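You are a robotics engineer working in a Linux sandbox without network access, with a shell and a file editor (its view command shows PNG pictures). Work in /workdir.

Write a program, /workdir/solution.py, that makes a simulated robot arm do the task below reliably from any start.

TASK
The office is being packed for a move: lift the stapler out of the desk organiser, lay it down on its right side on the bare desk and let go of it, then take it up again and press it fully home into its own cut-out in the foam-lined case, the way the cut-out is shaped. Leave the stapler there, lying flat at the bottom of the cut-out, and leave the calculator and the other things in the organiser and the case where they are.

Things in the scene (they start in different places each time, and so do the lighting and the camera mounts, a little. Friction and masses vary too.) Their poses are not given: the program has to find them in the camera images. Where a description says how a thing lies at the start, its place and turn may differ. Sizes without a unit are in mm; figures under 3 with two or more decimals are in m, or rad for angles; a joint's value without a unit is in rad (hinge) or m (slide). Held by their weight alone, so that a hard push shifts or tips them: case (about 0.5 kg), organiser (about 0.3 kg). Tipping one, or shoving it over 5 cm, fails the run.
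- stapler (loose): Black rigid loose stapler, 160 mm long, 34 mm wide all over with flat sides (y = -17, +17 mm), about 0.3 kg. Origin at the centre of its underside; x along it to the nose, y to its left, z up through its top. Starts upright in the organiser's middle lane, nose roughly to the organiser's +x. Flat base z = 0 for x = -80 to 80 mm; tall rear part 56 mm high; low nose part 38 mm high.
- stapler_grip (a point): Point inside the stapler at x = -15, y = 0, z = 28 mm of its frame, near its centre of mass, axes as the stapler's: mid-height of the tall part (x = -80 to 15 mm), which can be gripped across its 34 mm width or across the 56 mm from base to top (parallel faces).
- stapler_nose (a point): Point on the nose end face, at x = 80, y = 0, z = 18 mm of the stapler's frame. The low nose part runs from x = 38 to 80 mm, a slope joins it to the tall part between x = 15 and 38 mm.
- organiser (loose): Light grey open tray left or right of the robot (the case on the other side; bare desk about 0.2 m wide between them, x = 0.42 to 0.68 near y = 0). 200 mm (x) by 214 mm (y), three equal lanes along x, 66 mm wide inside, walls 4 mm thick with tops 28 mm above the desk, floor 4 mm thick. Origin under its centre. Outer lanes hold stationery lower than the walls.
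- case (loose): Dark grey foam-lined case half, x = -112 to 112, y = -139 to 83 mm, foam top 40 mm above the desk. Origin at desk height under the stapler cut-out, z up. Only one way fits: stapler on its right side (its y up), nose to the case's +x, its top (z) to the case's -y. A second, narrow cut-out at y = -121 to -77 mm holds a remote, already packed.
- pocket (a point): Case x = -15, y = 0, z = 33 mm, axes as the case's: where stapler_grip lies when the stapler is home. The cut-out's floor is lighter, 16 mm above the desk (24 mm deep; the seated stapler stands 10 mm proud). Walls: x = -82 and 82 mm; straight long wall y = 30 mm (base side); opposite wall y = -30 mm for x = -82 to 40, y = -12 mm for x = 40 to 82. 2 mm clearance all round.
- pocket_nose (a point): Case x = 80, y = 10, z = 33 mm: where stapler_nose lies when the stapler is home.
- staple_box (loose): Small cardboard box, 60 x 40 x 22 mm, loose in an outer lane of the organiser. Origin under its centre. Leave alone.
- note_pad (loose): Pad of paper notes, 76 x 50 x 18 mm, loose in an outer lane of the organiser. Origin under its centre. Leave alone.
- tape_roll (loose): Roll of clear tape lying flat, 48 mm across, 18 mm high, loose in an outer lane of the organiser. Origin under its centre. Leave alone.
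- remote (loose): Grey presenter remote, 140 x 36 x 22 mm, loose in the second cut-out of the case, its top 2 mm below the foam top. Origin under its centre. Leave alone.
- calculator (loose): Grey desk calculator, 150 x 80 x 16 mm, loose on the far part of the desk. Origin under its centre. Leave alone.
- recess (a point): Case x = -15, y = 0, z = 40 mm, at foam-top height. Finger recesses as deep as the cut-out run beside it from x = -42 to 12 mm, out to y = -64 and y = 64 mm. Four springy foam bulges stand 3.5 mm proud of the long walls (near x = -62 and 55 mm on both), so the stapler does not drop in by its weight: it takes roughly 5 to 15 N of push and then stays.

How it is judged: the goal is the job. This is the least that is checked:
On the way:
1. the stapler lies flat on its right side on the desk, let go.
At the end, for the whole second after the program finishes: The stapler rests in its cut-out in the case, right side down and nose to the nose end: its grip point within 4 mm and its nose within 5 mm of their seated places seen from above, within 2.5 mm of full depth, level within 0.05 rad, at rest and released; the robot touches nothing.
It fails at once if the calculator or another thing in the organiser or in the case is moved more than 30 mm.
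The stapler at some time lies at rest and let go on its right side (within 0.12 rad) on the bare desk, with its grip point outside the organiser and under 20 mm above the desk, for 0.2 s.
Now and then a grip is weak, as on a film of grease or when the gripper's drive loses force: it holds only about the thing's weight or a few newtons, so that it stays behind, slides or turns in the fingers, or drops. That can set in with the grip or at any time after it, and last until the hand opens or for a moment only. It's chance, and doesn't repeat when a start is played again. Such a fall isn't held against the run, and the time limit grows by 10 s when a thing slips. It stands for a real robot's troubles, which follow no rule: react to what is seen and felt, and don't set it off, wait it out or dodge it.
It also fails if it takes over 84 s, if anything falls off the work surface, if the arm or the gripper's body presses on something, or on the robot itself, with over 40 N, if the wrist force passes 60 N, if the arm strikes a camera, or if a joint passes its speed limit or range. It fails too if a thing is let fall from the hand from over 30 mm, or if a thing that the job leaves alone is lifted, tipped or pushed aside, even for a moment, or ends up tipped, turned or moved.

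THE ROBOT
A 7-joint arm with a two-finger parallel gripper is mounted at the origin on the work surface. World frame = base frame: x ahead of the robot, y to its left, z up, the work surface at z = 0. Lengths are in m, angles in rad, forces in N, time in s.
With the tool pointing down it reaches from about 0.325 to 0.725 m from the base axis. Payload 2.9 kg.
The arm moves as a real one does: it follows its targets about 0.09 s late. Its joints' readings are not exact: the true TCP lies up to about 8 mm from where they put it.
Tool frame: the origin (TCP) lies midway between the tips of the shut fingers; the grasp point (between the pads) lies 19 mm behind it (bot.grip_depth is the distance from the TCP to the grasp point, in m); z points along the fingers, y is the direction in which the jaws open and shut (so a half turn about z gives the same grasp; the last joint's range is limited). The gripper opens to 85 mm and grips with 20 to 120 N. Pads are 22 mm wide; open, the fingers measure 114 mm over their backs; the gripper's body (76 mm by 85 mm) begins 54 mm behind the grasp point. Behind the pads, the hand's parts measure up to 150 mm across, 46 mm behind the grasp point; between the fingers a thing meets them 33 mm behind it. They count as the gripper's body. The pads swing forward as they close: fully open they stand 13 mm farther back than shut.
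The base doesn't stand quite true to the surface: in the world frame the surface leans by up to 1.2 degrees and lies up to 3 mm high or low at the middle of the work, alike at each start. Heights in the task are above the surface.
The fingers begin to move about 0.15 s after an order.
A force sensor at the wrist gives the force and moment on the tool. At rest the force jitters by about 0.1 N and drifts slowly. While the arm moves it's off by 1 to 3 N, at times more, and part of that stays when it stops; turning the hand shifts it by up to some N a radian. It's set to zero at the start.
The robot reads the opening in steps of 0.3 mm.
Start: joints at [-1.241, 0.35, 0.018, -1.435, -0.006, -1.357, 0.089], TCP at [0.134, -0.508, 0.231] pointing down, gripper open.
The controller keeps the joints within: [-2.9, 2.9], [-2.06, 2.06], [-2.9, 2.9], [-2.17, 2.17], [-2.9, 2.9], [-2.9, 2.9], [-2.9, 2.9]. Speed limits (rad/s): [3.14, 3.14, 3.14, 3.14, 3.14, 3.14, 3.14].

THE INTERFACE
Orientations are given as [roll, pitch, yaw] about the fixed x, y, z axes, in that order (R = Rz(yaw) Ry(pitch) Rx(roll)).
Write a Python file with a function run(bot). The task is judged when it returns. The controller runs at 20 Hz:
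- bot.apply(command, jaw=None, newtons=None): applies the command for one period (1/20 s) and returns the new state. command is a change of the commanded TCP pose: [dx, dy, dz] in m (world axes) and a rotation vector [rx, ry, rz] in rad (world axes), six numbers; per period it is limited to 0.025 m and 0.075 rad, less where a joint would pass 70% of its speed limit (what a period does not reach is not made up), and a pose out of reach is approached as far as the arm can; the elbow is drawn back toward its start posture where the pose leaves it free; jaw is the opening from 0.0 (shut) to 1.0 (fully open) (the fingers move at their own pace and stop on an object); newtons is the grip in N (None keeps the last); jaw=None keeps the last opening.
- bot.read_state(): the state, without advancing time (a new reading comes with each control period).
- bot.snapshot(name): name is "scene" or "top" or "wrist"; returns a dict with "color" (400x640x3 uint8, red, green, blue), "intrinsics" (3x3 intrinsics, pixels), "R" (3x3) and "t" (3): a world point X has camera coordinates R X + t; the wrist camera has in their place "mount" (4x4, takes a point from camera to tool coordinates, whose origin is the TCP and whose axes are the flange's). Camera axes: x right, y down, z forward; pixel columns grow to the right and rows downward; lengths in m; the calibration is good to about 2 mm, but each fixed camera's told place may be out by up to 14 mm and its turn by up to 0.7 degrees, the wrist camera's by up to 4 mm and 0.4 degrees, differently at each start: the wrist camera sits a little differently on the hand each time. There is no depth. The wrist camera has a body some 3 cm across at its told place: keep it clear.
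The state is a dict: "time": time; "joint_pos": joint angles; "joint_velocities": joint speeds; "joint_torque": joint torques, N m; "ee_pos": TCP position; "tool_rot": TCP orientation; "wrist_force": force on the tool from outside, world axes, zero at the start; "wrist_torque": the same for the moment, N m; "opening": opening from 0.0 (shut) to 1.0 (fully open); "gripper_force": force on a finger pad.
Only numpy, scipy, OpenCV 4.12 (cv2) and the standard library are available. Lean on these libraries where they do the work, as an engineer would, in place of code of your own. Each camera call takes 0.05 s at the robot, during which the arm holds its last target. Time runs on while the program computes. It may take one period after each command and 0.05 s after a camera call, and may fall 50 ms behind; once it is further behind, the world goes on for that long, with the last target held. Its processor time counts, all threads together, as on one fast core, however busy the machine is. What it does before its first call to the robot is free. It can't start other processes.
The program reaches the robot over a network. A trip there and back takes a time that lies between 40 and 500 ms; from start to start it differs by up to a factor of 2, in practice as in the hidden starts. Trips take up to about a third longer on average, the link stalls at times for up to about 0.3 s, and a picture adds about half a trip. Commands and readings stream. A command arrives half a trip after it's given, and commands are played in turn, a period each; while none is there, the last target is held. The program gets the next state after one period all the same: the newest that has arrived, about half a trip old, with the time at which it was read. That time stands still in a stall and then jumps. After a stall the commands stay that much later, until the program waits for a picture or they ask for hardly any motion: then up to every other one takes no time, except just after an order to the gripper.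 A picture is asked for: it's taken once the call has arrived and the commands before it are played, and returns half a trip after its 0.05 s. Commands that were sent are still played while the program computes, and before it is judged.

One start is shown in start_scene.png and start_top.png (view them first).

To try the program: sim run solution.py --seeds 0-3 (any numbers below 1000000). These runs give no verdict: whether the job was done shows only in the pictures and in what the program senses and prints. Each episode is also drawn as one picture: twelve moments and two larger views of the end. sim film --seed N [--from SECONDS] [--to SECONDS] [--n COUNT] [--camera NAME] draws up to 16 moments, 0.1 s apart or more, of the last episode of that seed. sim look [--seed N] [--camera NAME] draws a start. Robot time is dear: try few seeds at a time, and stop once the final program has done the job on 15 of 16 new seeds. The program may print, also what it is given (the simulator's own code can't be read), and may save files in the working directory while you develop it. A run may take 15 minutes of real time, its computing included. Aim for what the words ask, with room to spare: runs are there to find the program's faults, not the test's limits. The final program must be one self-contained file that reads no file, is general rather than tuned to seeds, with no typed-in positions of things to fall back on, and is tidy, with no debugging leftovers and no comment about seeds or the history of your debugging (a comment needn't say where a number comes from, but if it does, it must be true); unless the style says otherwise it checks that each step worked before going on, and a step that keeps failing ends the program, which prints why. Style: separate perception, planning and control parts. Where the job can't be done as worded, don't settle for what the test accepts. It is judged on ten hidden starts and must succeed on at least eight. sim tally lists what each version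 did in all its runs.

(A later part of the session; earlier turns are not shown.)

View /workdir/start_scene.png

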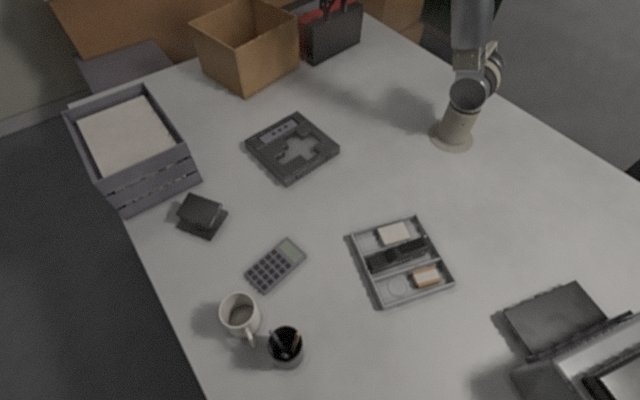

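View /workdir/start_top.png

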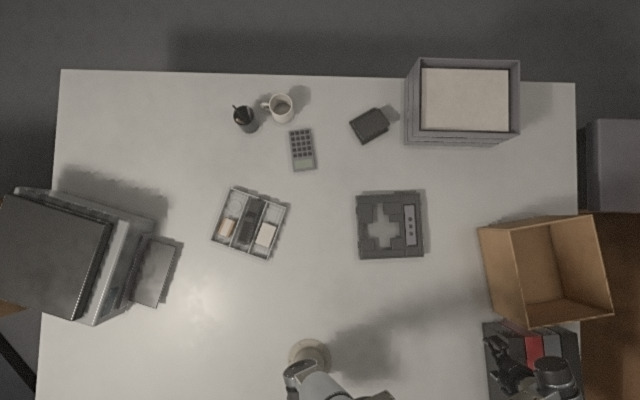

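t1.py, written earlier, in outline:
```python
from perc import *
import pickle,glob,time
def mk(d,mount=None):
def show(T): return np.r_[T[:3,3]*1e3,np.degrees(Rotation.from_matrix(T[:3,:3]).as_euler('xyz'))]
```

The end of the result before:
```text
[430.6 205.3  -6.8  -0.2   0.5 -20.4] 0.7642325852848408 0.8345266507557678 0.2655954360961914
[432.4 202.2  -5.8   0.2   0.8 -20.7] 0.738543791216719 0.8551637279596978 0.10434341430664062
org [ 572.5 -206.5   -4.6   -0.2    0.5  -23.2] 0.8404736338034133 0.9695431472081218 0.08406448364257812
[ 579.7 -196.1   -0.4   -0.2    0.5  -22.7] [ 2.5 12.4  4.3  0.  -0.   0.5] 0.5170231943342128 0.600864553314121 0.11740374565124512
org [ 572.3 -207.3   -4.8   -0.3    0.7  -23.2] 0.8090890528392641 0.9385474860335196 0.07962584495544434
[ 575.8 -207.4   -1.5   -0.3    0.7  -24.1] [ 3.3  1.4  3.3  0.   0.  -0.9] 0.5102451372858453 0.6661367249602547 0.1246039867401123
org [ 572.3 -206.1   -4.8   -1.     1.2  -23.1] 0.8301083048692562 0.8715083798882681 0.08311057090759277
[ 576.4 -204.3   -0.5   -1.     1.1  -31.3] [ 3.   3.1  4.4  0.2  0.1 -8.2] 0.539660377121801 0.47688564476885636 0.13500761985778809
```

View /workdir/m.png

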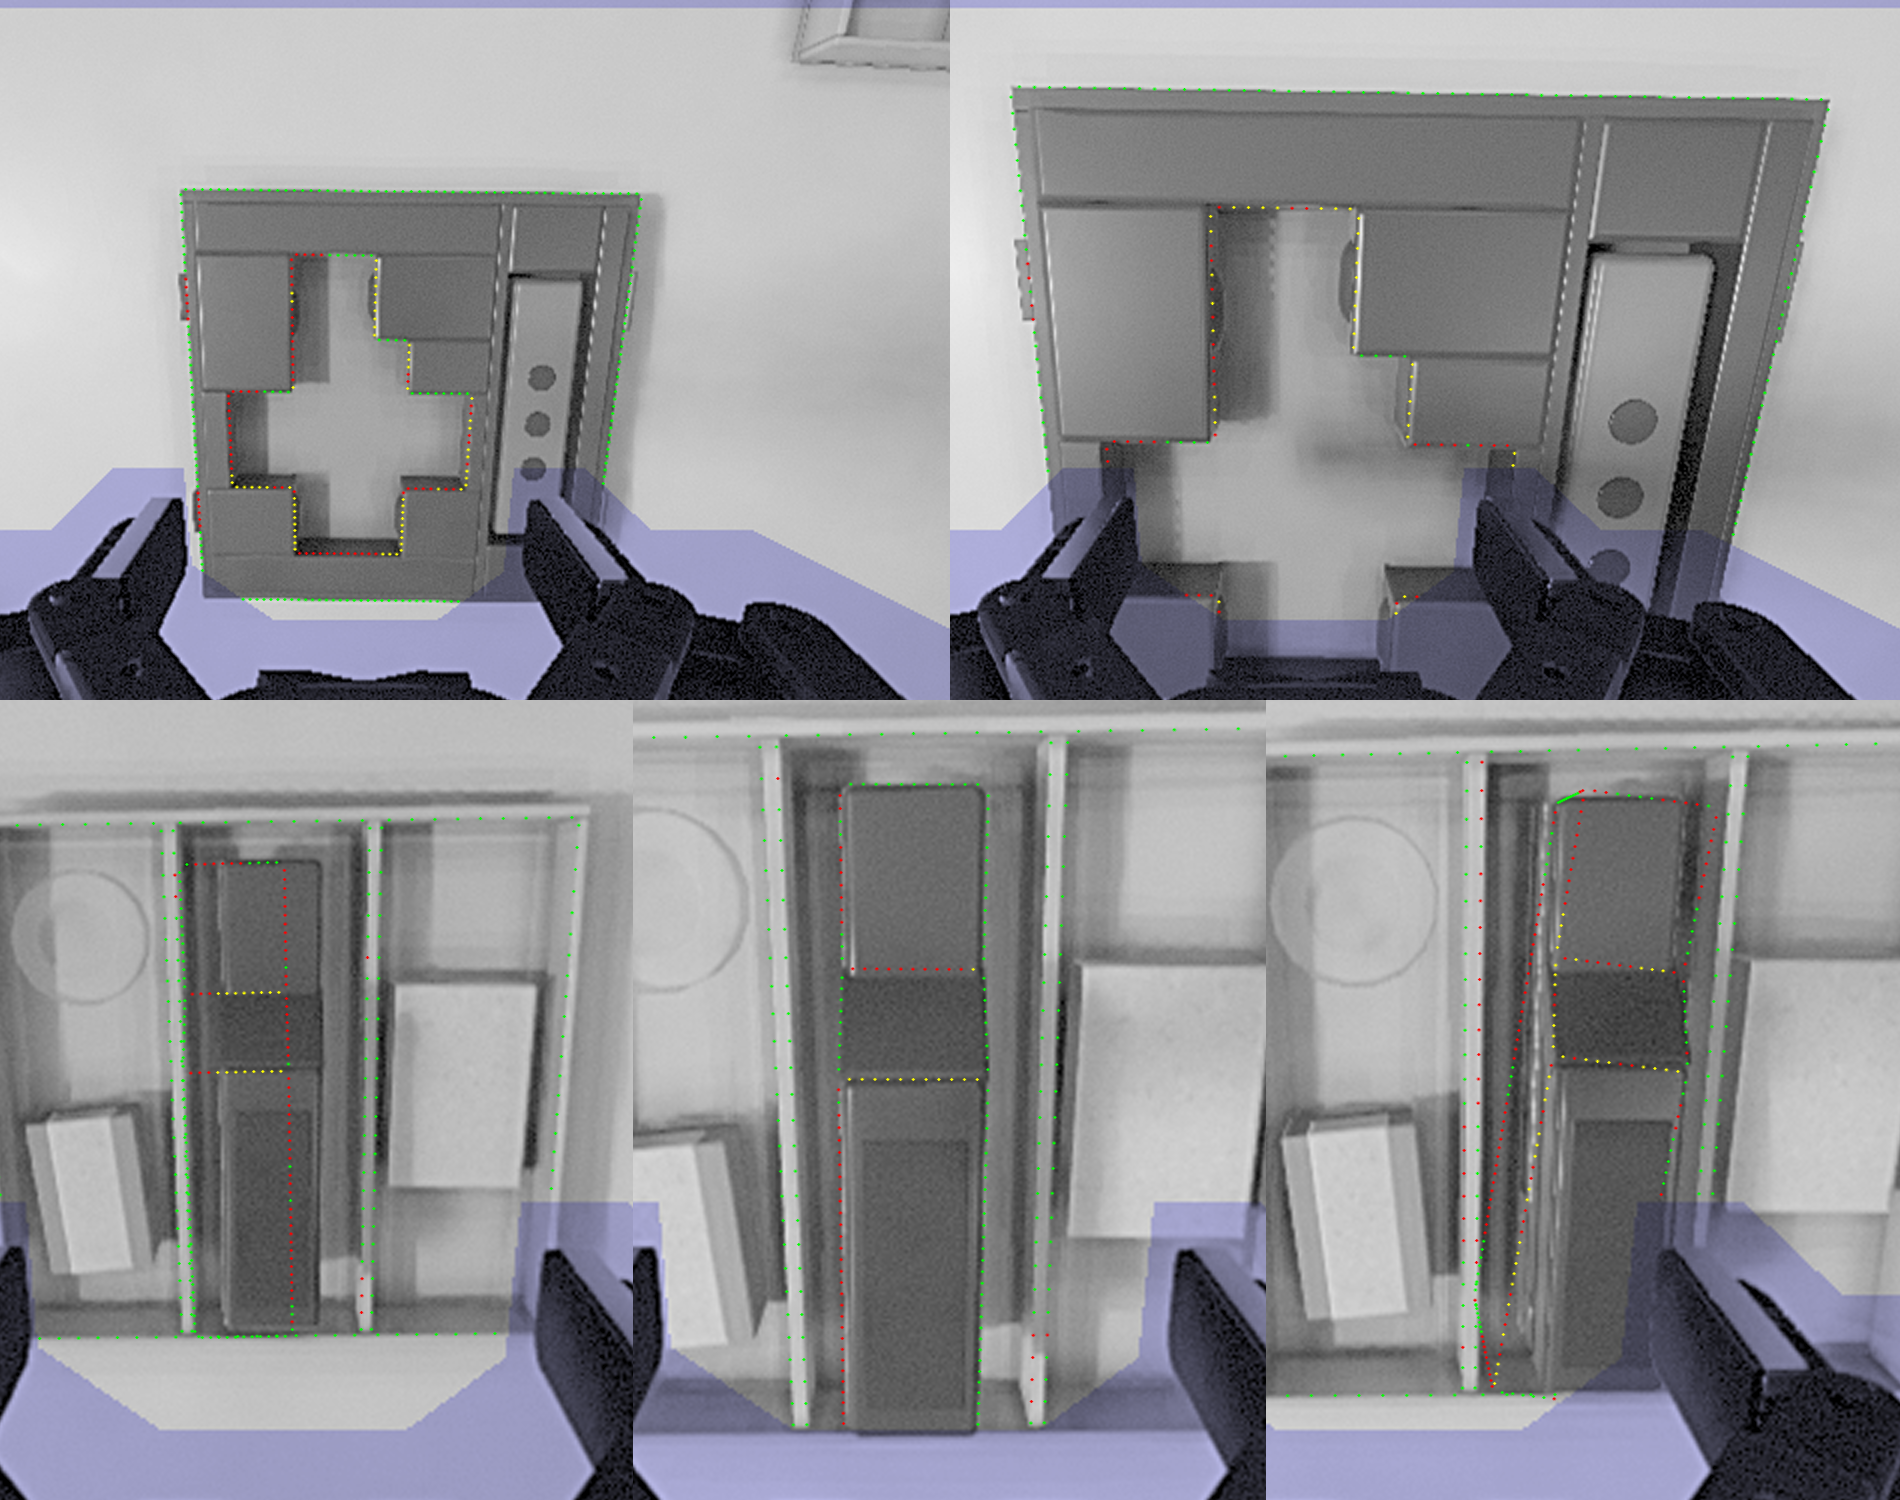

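```bash
cd /workdir; cat > t2.py <<'E'
from t1 import *
out=[]
for f,i in (('ex1',2),('ex2',1),('ex1',10),('ex2',8)):
    D,L=pickle.load(open(glob.glob(f'data/{f}_*')[0],'rb'))
    im,s=D[i][1:];v=View(im['color'],im['intrinsics'],im['mount']);k=5
    I=cv2.resize((255*(im['color'][220:330,170:490,::-1]/255)**.6).astype('u1'),None,fx=k,fy=k,interpolation=cv2.INTER_CUBIC)
    g=s['opening']*85;t=finger_tip(g);print(g,t)
    for sd in(1,-1):
        for p in v.project(box(-11,11,g/2,g/2+7,t-37.5,t)*(1,sd,1)): cv2.circle(I,tuple(np.rint((p-(170,220)+.5)*k).astype(int)),3,(0,0,255),-1)
    out.append(I[:400])
cv2.imwrite('m.png',np.vstack(out))
E
python3 t2.py
```

View /workdir/m.png

```text
84.88454332552692 -13.291837583300264
84.88454332552692 -13.291837583300264
34.13834894613583 -0.8864335308008364
0.0 0.034028589551084565
```

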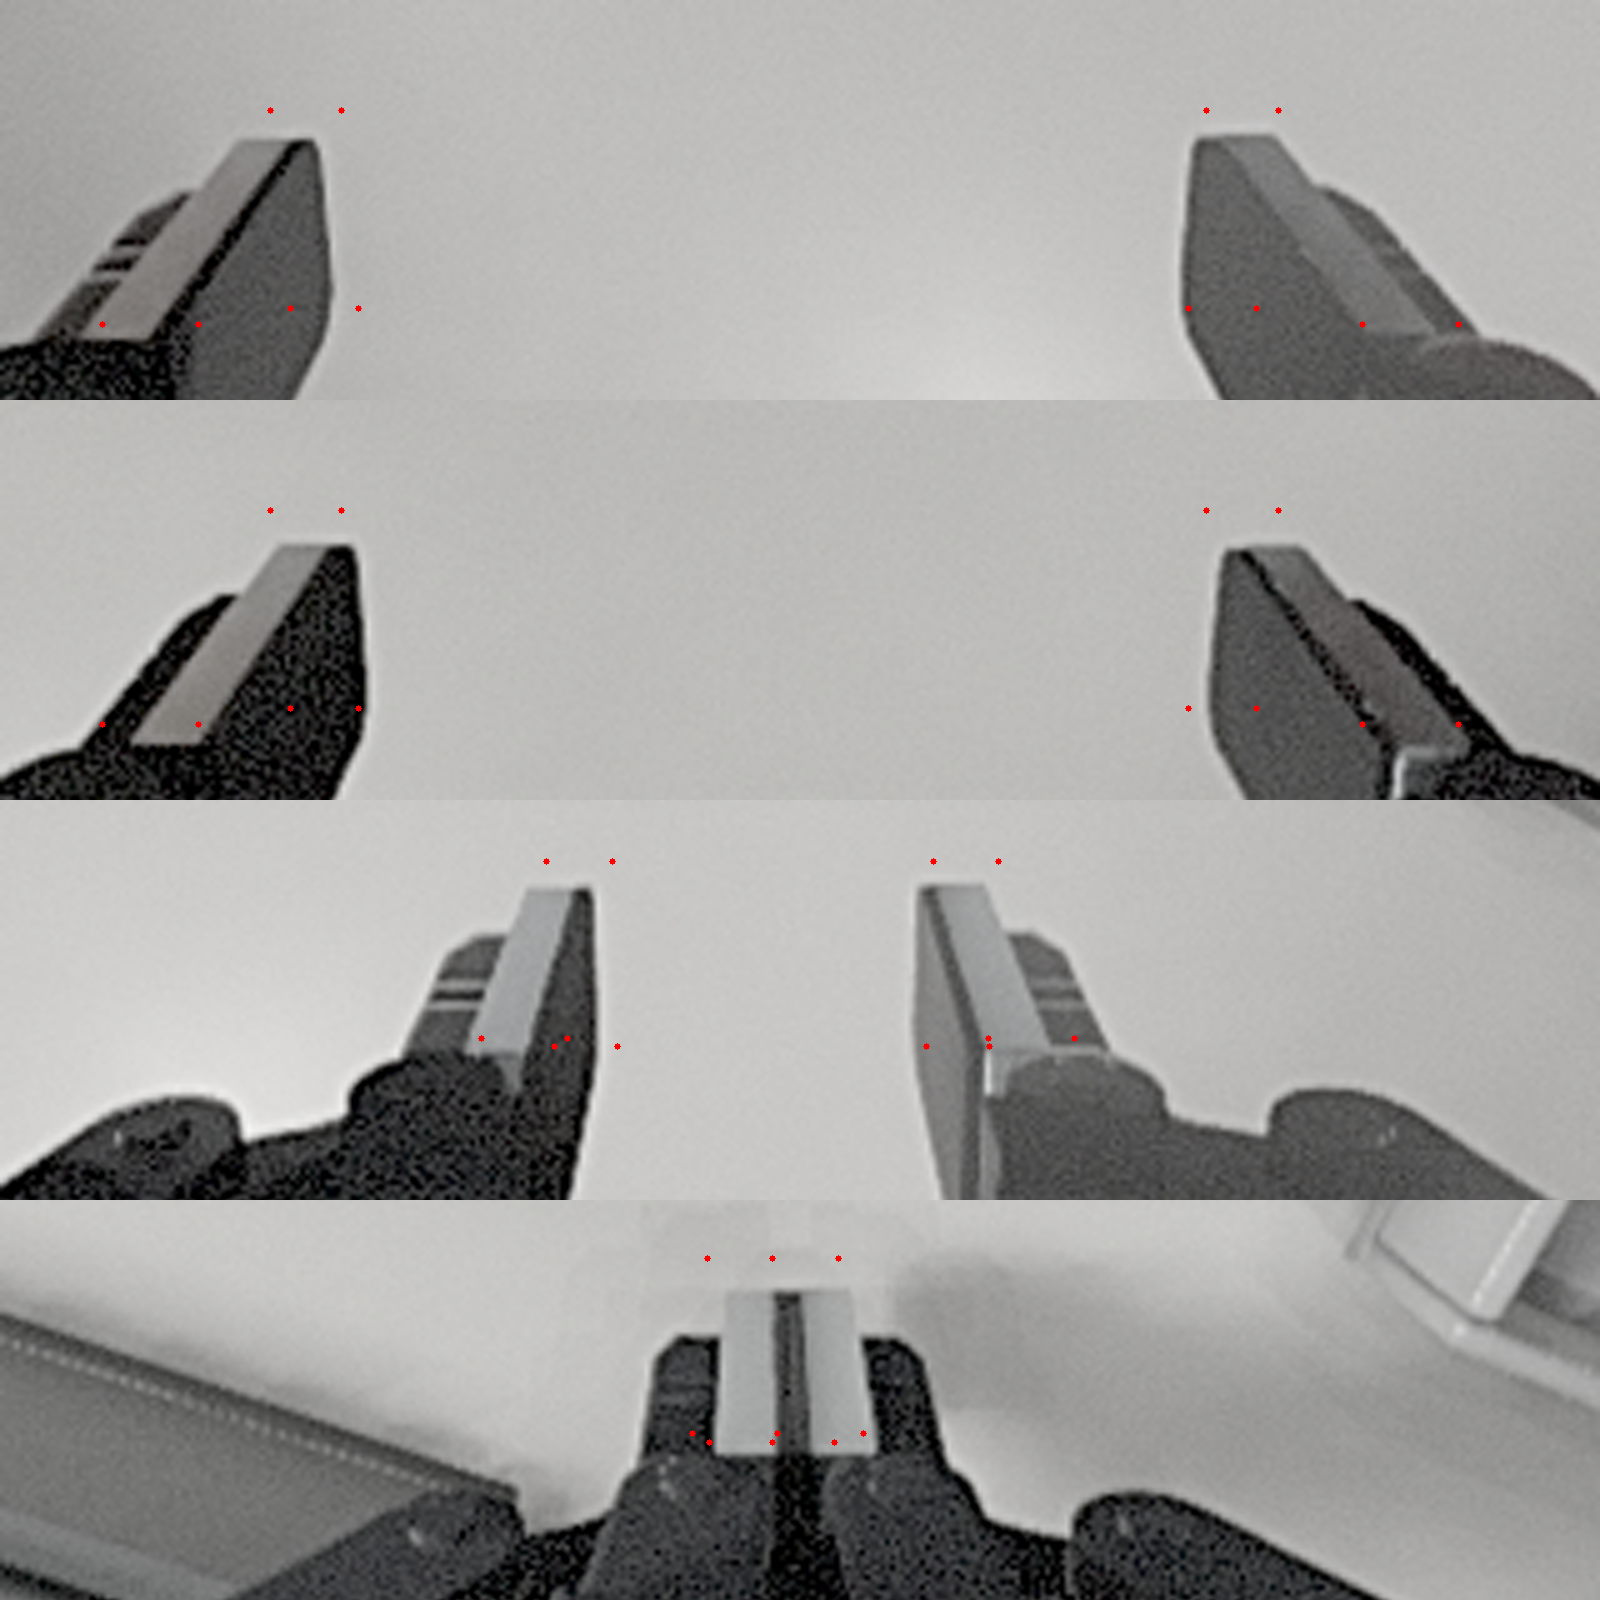

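```bash
cd /workdir; cat >> perc.py <<'E'


def pads_shape(gap):
    tip, edges, solids = finger_tip(gap), [], []
    for y0, y1 in ((gap / 2, gap / 2 + 7.5), (-gap / 2 - 7.5, -gap / 2)):
        solids.append(box(-11, 11, y0, y1, tip - 37, tip))
        edges += prism_edges([(-11, y0), (11, y0), (11, y1), (-11, y1)], tip - 20, tip)
    keep = lambda a, b: max(a[2], b[2]) > (tip - 1) * MM and (a[2] == b[2] or a[0] < 0)
    return Shape([e for e in edges if keep(e[0], e[1])], solids, 1 * MM)
E
cat > t3.py <<'E'
from t1 import *
np.set_printoptions(precision=2)
out=[]
for f,ii in (('ex1',(2,3,4,5,10)),('ex2',(1,4,5,7))):
  D,L=pickle.load(open(glob.glob(f'data/{f}_*')[0],'rb'))
  for i in ii:
    im,s=D[i][1:];v=View(im['color'],im['intrinsics'],im['mount']);P=pads_shape(s['opening']*85)
    r=locate(v,P,np.eye(4),.007,0,[.004,.004,.004,.003,.003,.005]);print(f,i,show(r.pose),r.score,r.support)
    if i==ii[0]: out.append(draw(v,[(P,r.pose,1)],5)[1150:1650,850:2450]);M=inv(r.pose)@im['mount']
cv2.imwrite('m.png',np.vstack(out))
T=pose((.432,.2,0),(0,0,-.349))
for i in(2,3): print(show(locate(mk(D[i],M),CASE,T,.03,.07,[.02,.02,.008,.02,.02,.1]).pose))
O=pose((.585,-.2106,0.004),(0,0,-.419))
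for i in(4,5,6): print(show(locate(mk(D[i],M),ORGANISER,O,.03,.07,[.02,.02,.008,.02,.02,.1],-1).pose))
for p,s in L[70:260:2]: print(s['time'].__round__(2),p*1e3,(s['ee_pos']-p)*1e3,np.abs(s['joint_velocities']).max().round(3))
E
python3 t3.py
```

View /workdir/m.png

```text
ex1 2 [ 0.44 -1.7  -2.2   0.02  0.   -0.07] 0.795526777166405 0.8571428571428571
ex1 3 [ 0.54 -1.77 -2.37  0.02  0.   -0.08] 0.8029815411423799 0.8571428571428571
ex1 4 [ 0.55 -1.78 -2.36  0.02  0.   -0.08] 0.8044024483988272 0.8571428571428571
ex1 5 [ 0.62 -1.8  -2.36  0.03  0.   -0.09] 0.7967755011513205 0.8571428571428571
ex1 10 [-0.86 -1.82 -4.01  0.   -0.01 -0.02] 0.9029216894457319 1.0
ex2 1 [-0.72  1.44 -1.41 -0.03  0.    0.1 ] 0.8054648901122927 0.8571428571428571
ex2 4 [-0.73  1.5  -1.27 -0.04  0.    0.14] 0.7952917321702501 0.8571428571428571
ex2 5 [-1.    1.48 -1.58 -0.02 -0.    0.11] 0.8578239633930147 0.9285714285714286
ex2 7 [-1.61  1.71 -1.07  0.05  0.   -0.18] 0.7618921384374837 0.8469387755102041
[431.74 206.45  -8.22  -0.28   0.53 -20.35]
[433.59 203.32  -7.14   0.28   0.77 -20.54]
[ 573.78 -205.47   -5.98   -0.17    0.5   -23.05]
[ 573.46 -206.22   -5.94   -0.21    0.74  -23.09]
[ 573.71 -205.05   -6.14   -0.91    0.92  -22.99]
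4.26 [448.04 164.6  185.52] [ -6.41 -49.99   8.43] 1.005
4.37 [449.21 181.89 182.84] [ -5.94 -35.29   6.13] 0.803
4.46 [449.95 192.89 181.12] [ -5.54 -25.01   4.48] 0.609
4.56 [450.33 198.43 180.26] [ -5.39 -11.74   2.63] 0.4
4.65 [450.44 200.05 180.01] [-4.83 -2.61  1.27] 0.255
4.76 [450.44 200.12 180.  ] [-2.88  1.9   0.5 ] 0.158
4.87 [450.44 200.12 180.  ] [-1.25  1.81  0.3 ] 0.166
4.97 [450.44 200.12 180.  ] [ 0.4  -0.77  0.43] 0.198
5.07 [450.44 200.12 180.  ] [ 1.6  -4.19  0.48] 0.12
5.17 [450.44 200.12 180.  ] [ 2.36 -5.28  0.35] 0.115
5.47 [450.43 200.12 179.94] [-0.59  2.39  0.37] 0.075
5.58 [450.3  200.17 178.46] [-1.29  4.83  1.81] 0.019
5.67 [449.85 200.33 173.74] [-0.42  4.16  6.34] 0.13
5.77 [449.03 200.63 165.02] [ 1.66  1.67 13.79] 0.165
5.88 [447.86 201.06 152.49] [ 5.68 -0.48 22.67] 0.171
5.97 [446.4  201.59 137.04] [ 6.22 -1.93 30.32] 0.258
6.08 [444.8  202.17 120.  ] [ 5.58 -1.92 32.02] 0.36
6.17 [443.2  202.75 102.96] [ 5.35 -1.16 34.83] 0.409
6.28 [441.75 203.28  87.51] [ 4.31  0.15 31.84] 0.427
6.38 [440.57 203.71  74.98] [ 3.3   1.66 28.79] 0.408
6.47 [439.75 204.01  66.26] [ 1.69  4.11 22.07] 0.351
6.58 [439.31 204.17  61.54] [ 0.73  4.86 14.34] 0.266
6.68 [439.17 204.22  60.06] [0.36 3.22 6.51] 0.157
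6.78 [439.16 204.22  60.  ] [0.26 2.19 2.36] 0.094
6.88 [439.16 204.22  60.  ] [0.67 1.14 0.82] 0.083
6.97 [439.16 204.22  60.  ] [0.6  0.06 0.36] 0.078
7.07 [439.16 204.22  60.  ] [-0.23 -0.22 -0.13] 0.072
7.17 [439.16 204.22  60.  ] [-1.08 -0.63 -0.66] 0.069
7.5 [439.16 204.22  60.1 ] [-0.26  0.13 -0.26] 0.01
7.59 [439.16 204.22  62.4 ] [ 0.01  0.27 -2.35] 0.022
7.7 [439.16 204.22  69.32] [ 0.57  0.65 -8.7 ] 0.053
7.79 [439.16 204.22  81.17] [  0.23   0.57 -19.19] 0.146
7.9 [439.16 204.22  96.62] [ -0.39   0.17 -27.22] 0.242
7.99 [439.16 204.22 113.38] [ -0.09   0.32 -33.02] 0.323
8.07 [439.16 204.22 128.83] [  0.19   0.44 -35.84] 0.384
8.19 [439.16 204.22 140.68] [  0.49   0.57 -28.32] 0.396
8.29 [439.16 204.22 147.6 ] [  0.64   0.7  -19.95] 0.334
8.39 [439.16 204.22 149.9 ] [  0.66   0.69 -10.44] 0.235
8.49 [439.19 204.16 150.  ] [ 0.57  0.71 -3.33] 0.115
8.6 [439.71 202.67 150.11] [-0.16  2.1  -0.71] 0.041
8.69 [441.51 197.57 150.48] [-2.1   6.96 -0.67] 0.045
8.8 [445.09 187.42 151.22] [-5.03 15.22 -1.05] 0.095
8.9 [450.71 171.48 152.37] [-9.12 26.74 -1.91] 0.194
9.0 [458.41 149.62 153.95] [-12.89  37.73  -2.52] 0.317
9.1 [468.07 122.22 155.93] [-16.54  48.45  -3.17] 0.451
9.18 [479.41  90.06 158.26] [-21.25  62.44  -3.76] 0.557
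9.3 [492.02  54.28 160.84] [-22.12  66.49  -1.63] 0.684
9.39 [505.44  16.22 163.6 ] [-24.79  75.08  -1.37] 0.754
9.5 [519.13 -22.6  166.4 ] [-24.65  75.15  -1.1 ] 0.794
9.59 [532.54 -60.66 169.16] [-25.74  78.3   -1.22] 0.786
9.62 [545.15 -96.44 171.74] [-34.95 104.39  -3.1 ] 0.777
9.78 [ 556.49 -128.6   174.07] [-24.72  72.19  -1.35] 0.41
9.88 [ 566.15 -156.01  176.05] [-30.43  80.69  -1.46] 0.65
9.99 [ 573.86 -177.87  177.63] [-24.7   75.29  -0.75] 0.695
10.09 [ 579.48 -193.8   178.78] [-21.57  53.16   0.31] 0.601
10.19 [ 583.05 -203.95  179.52] [-16.92  36.71   1.48] 0.531
10.29 [ 584.85 -209.05  179.89] [-10.56  24.37   2.21] 0.428
10.4 [ 585.38 -210.54  180.  ] [-6.45  8.79  3.32] 0.285
10.49 [ 585.4  -210.61  180.  ] [-3.37  1.7   3.39] 0.162
10.6 [ 585.4  -210.61  180.  ] [-1.17 -0.73  2.25] 0.061
10.69 [ 585.4  -210.61  180.  ] [-0.28 -0.38  1.54] 0.048
10.8 [ 585.4  -210.61  180.  ] [0.2  0.51 1.08] 0.039
10.9 [ 585.4  -210.61  180.  ] [0.56 0.74 0.96] 0.036
11.28 [ 585.38 -210.6   179.91] [1.18 0.36 0.78] 0.005
11.38 [ 585.03 -210.44  177.87] [1.58 0.14 2.83] 0.009
11.48 [ 583.98 -209.97  171.72] [ 2.04 -0.18  8.2 ] 0.052
11.57 [ 582.18 -209.17  161.19] [ 3.26 -0.83 16.  ] 0.122
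11.68 [ 579.82 -208.12  147.45] [ 4.49 -1.4  23.55] 0.225
11.79 [ 577.27 -206.99  132.55] [ 4.91 -1.86 27.21] 0.322
11.89 [ 574.92 -205.94  118.81] [ 5.08 -2.16 28.08] 0.361
11.97 [ 573.11 -205.14  108.28] [ 4.89 -1.77 26.4 ] 0.354
12.08 [ 572.06 -204.67  102.13] [ 3.45 -1.06 18.04] 0.29
12.18 [ 571.71 -204.51  100.09] [ 1.75 -0.95  9.69] 0.193
12.29 [ 571.7 -204.5  100. ] [ 0.61 -0.45  3.21] 0.084
12.39 [ 571.7 -204.5  100. ] [ 0.35 -0.26  1.21] 0.019
12.47 [ 571.7 -204.5  100. ] [ 0.27 -0.23  0.89] 0.008
12.59 [ 571.7 -204.5  100. ] [ 0.13 -0.15  0.71] 0.008
12.68 [ 571.7 -204.5  100. ] [0.22 0.52 0.45] 0.026
13.0 [ 571.72 -204.44  100.02] [ 0.38  1.11 -0.07] 0.007
13.1 [ 572.35 -203.05  100.53] [-0.33 -0.56 -0.62] 0.007
13.18 [ 574.22 -198.83  102.07] [-2.19 -4.82 -2.22] 0.02
13.29 [ 577.44 -191.61  104.7 ] [ -4.93 -11.24  -4.9 ] 0.055
13.39 [ 581.63 -182.2   108.14] [ -8.52 -17.58  -8.35] 0.114
13.49 [ 586.17 -171.99  111.86] [-11.25 -19.58 -11.24] 0.164
13.59 [ 590.36 -162.58  115.3 ] [-10.4  -19.06 -11.24] 0.193
13.68 [ 593.57 -155.37  117.93] [ -8.96 -17.49  -9.62] 0.191
13.79 [ 595.45 -151.15  119.47] [ -5.11 -10.14  -5.71] 0.161
13.89 [ 596.07 -149.76  119.98] [-1.84 -2.59 -2.86] 0.133
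14.0 [ 596.1  -149.69  120.  ] [ 1.08  4.93 -0.82] 0.051
14.1 [ 596.1  -149.69  120.  ] [ 0.8   2.98 -0.1 ] 0.033
14.2 [ 596.1  -149.69  120.  ] [0.32 0.85 0.13] 0.04
14.29 [ 596.1  -149.69  120.  ] [-0.1  -0.99  0.17] 0.041
14.4 [ 596.1  -149.69  120.  ] [-0.29 -2.01  0.29] 0.02
14.7 [ 596.07 -149.64  119.99] [ 0.2  -1.07  0.43] 0.005
14.81 [ 595.45 -148.41  119.83] [ 0.78 -2.49  0.63] 0.002
```

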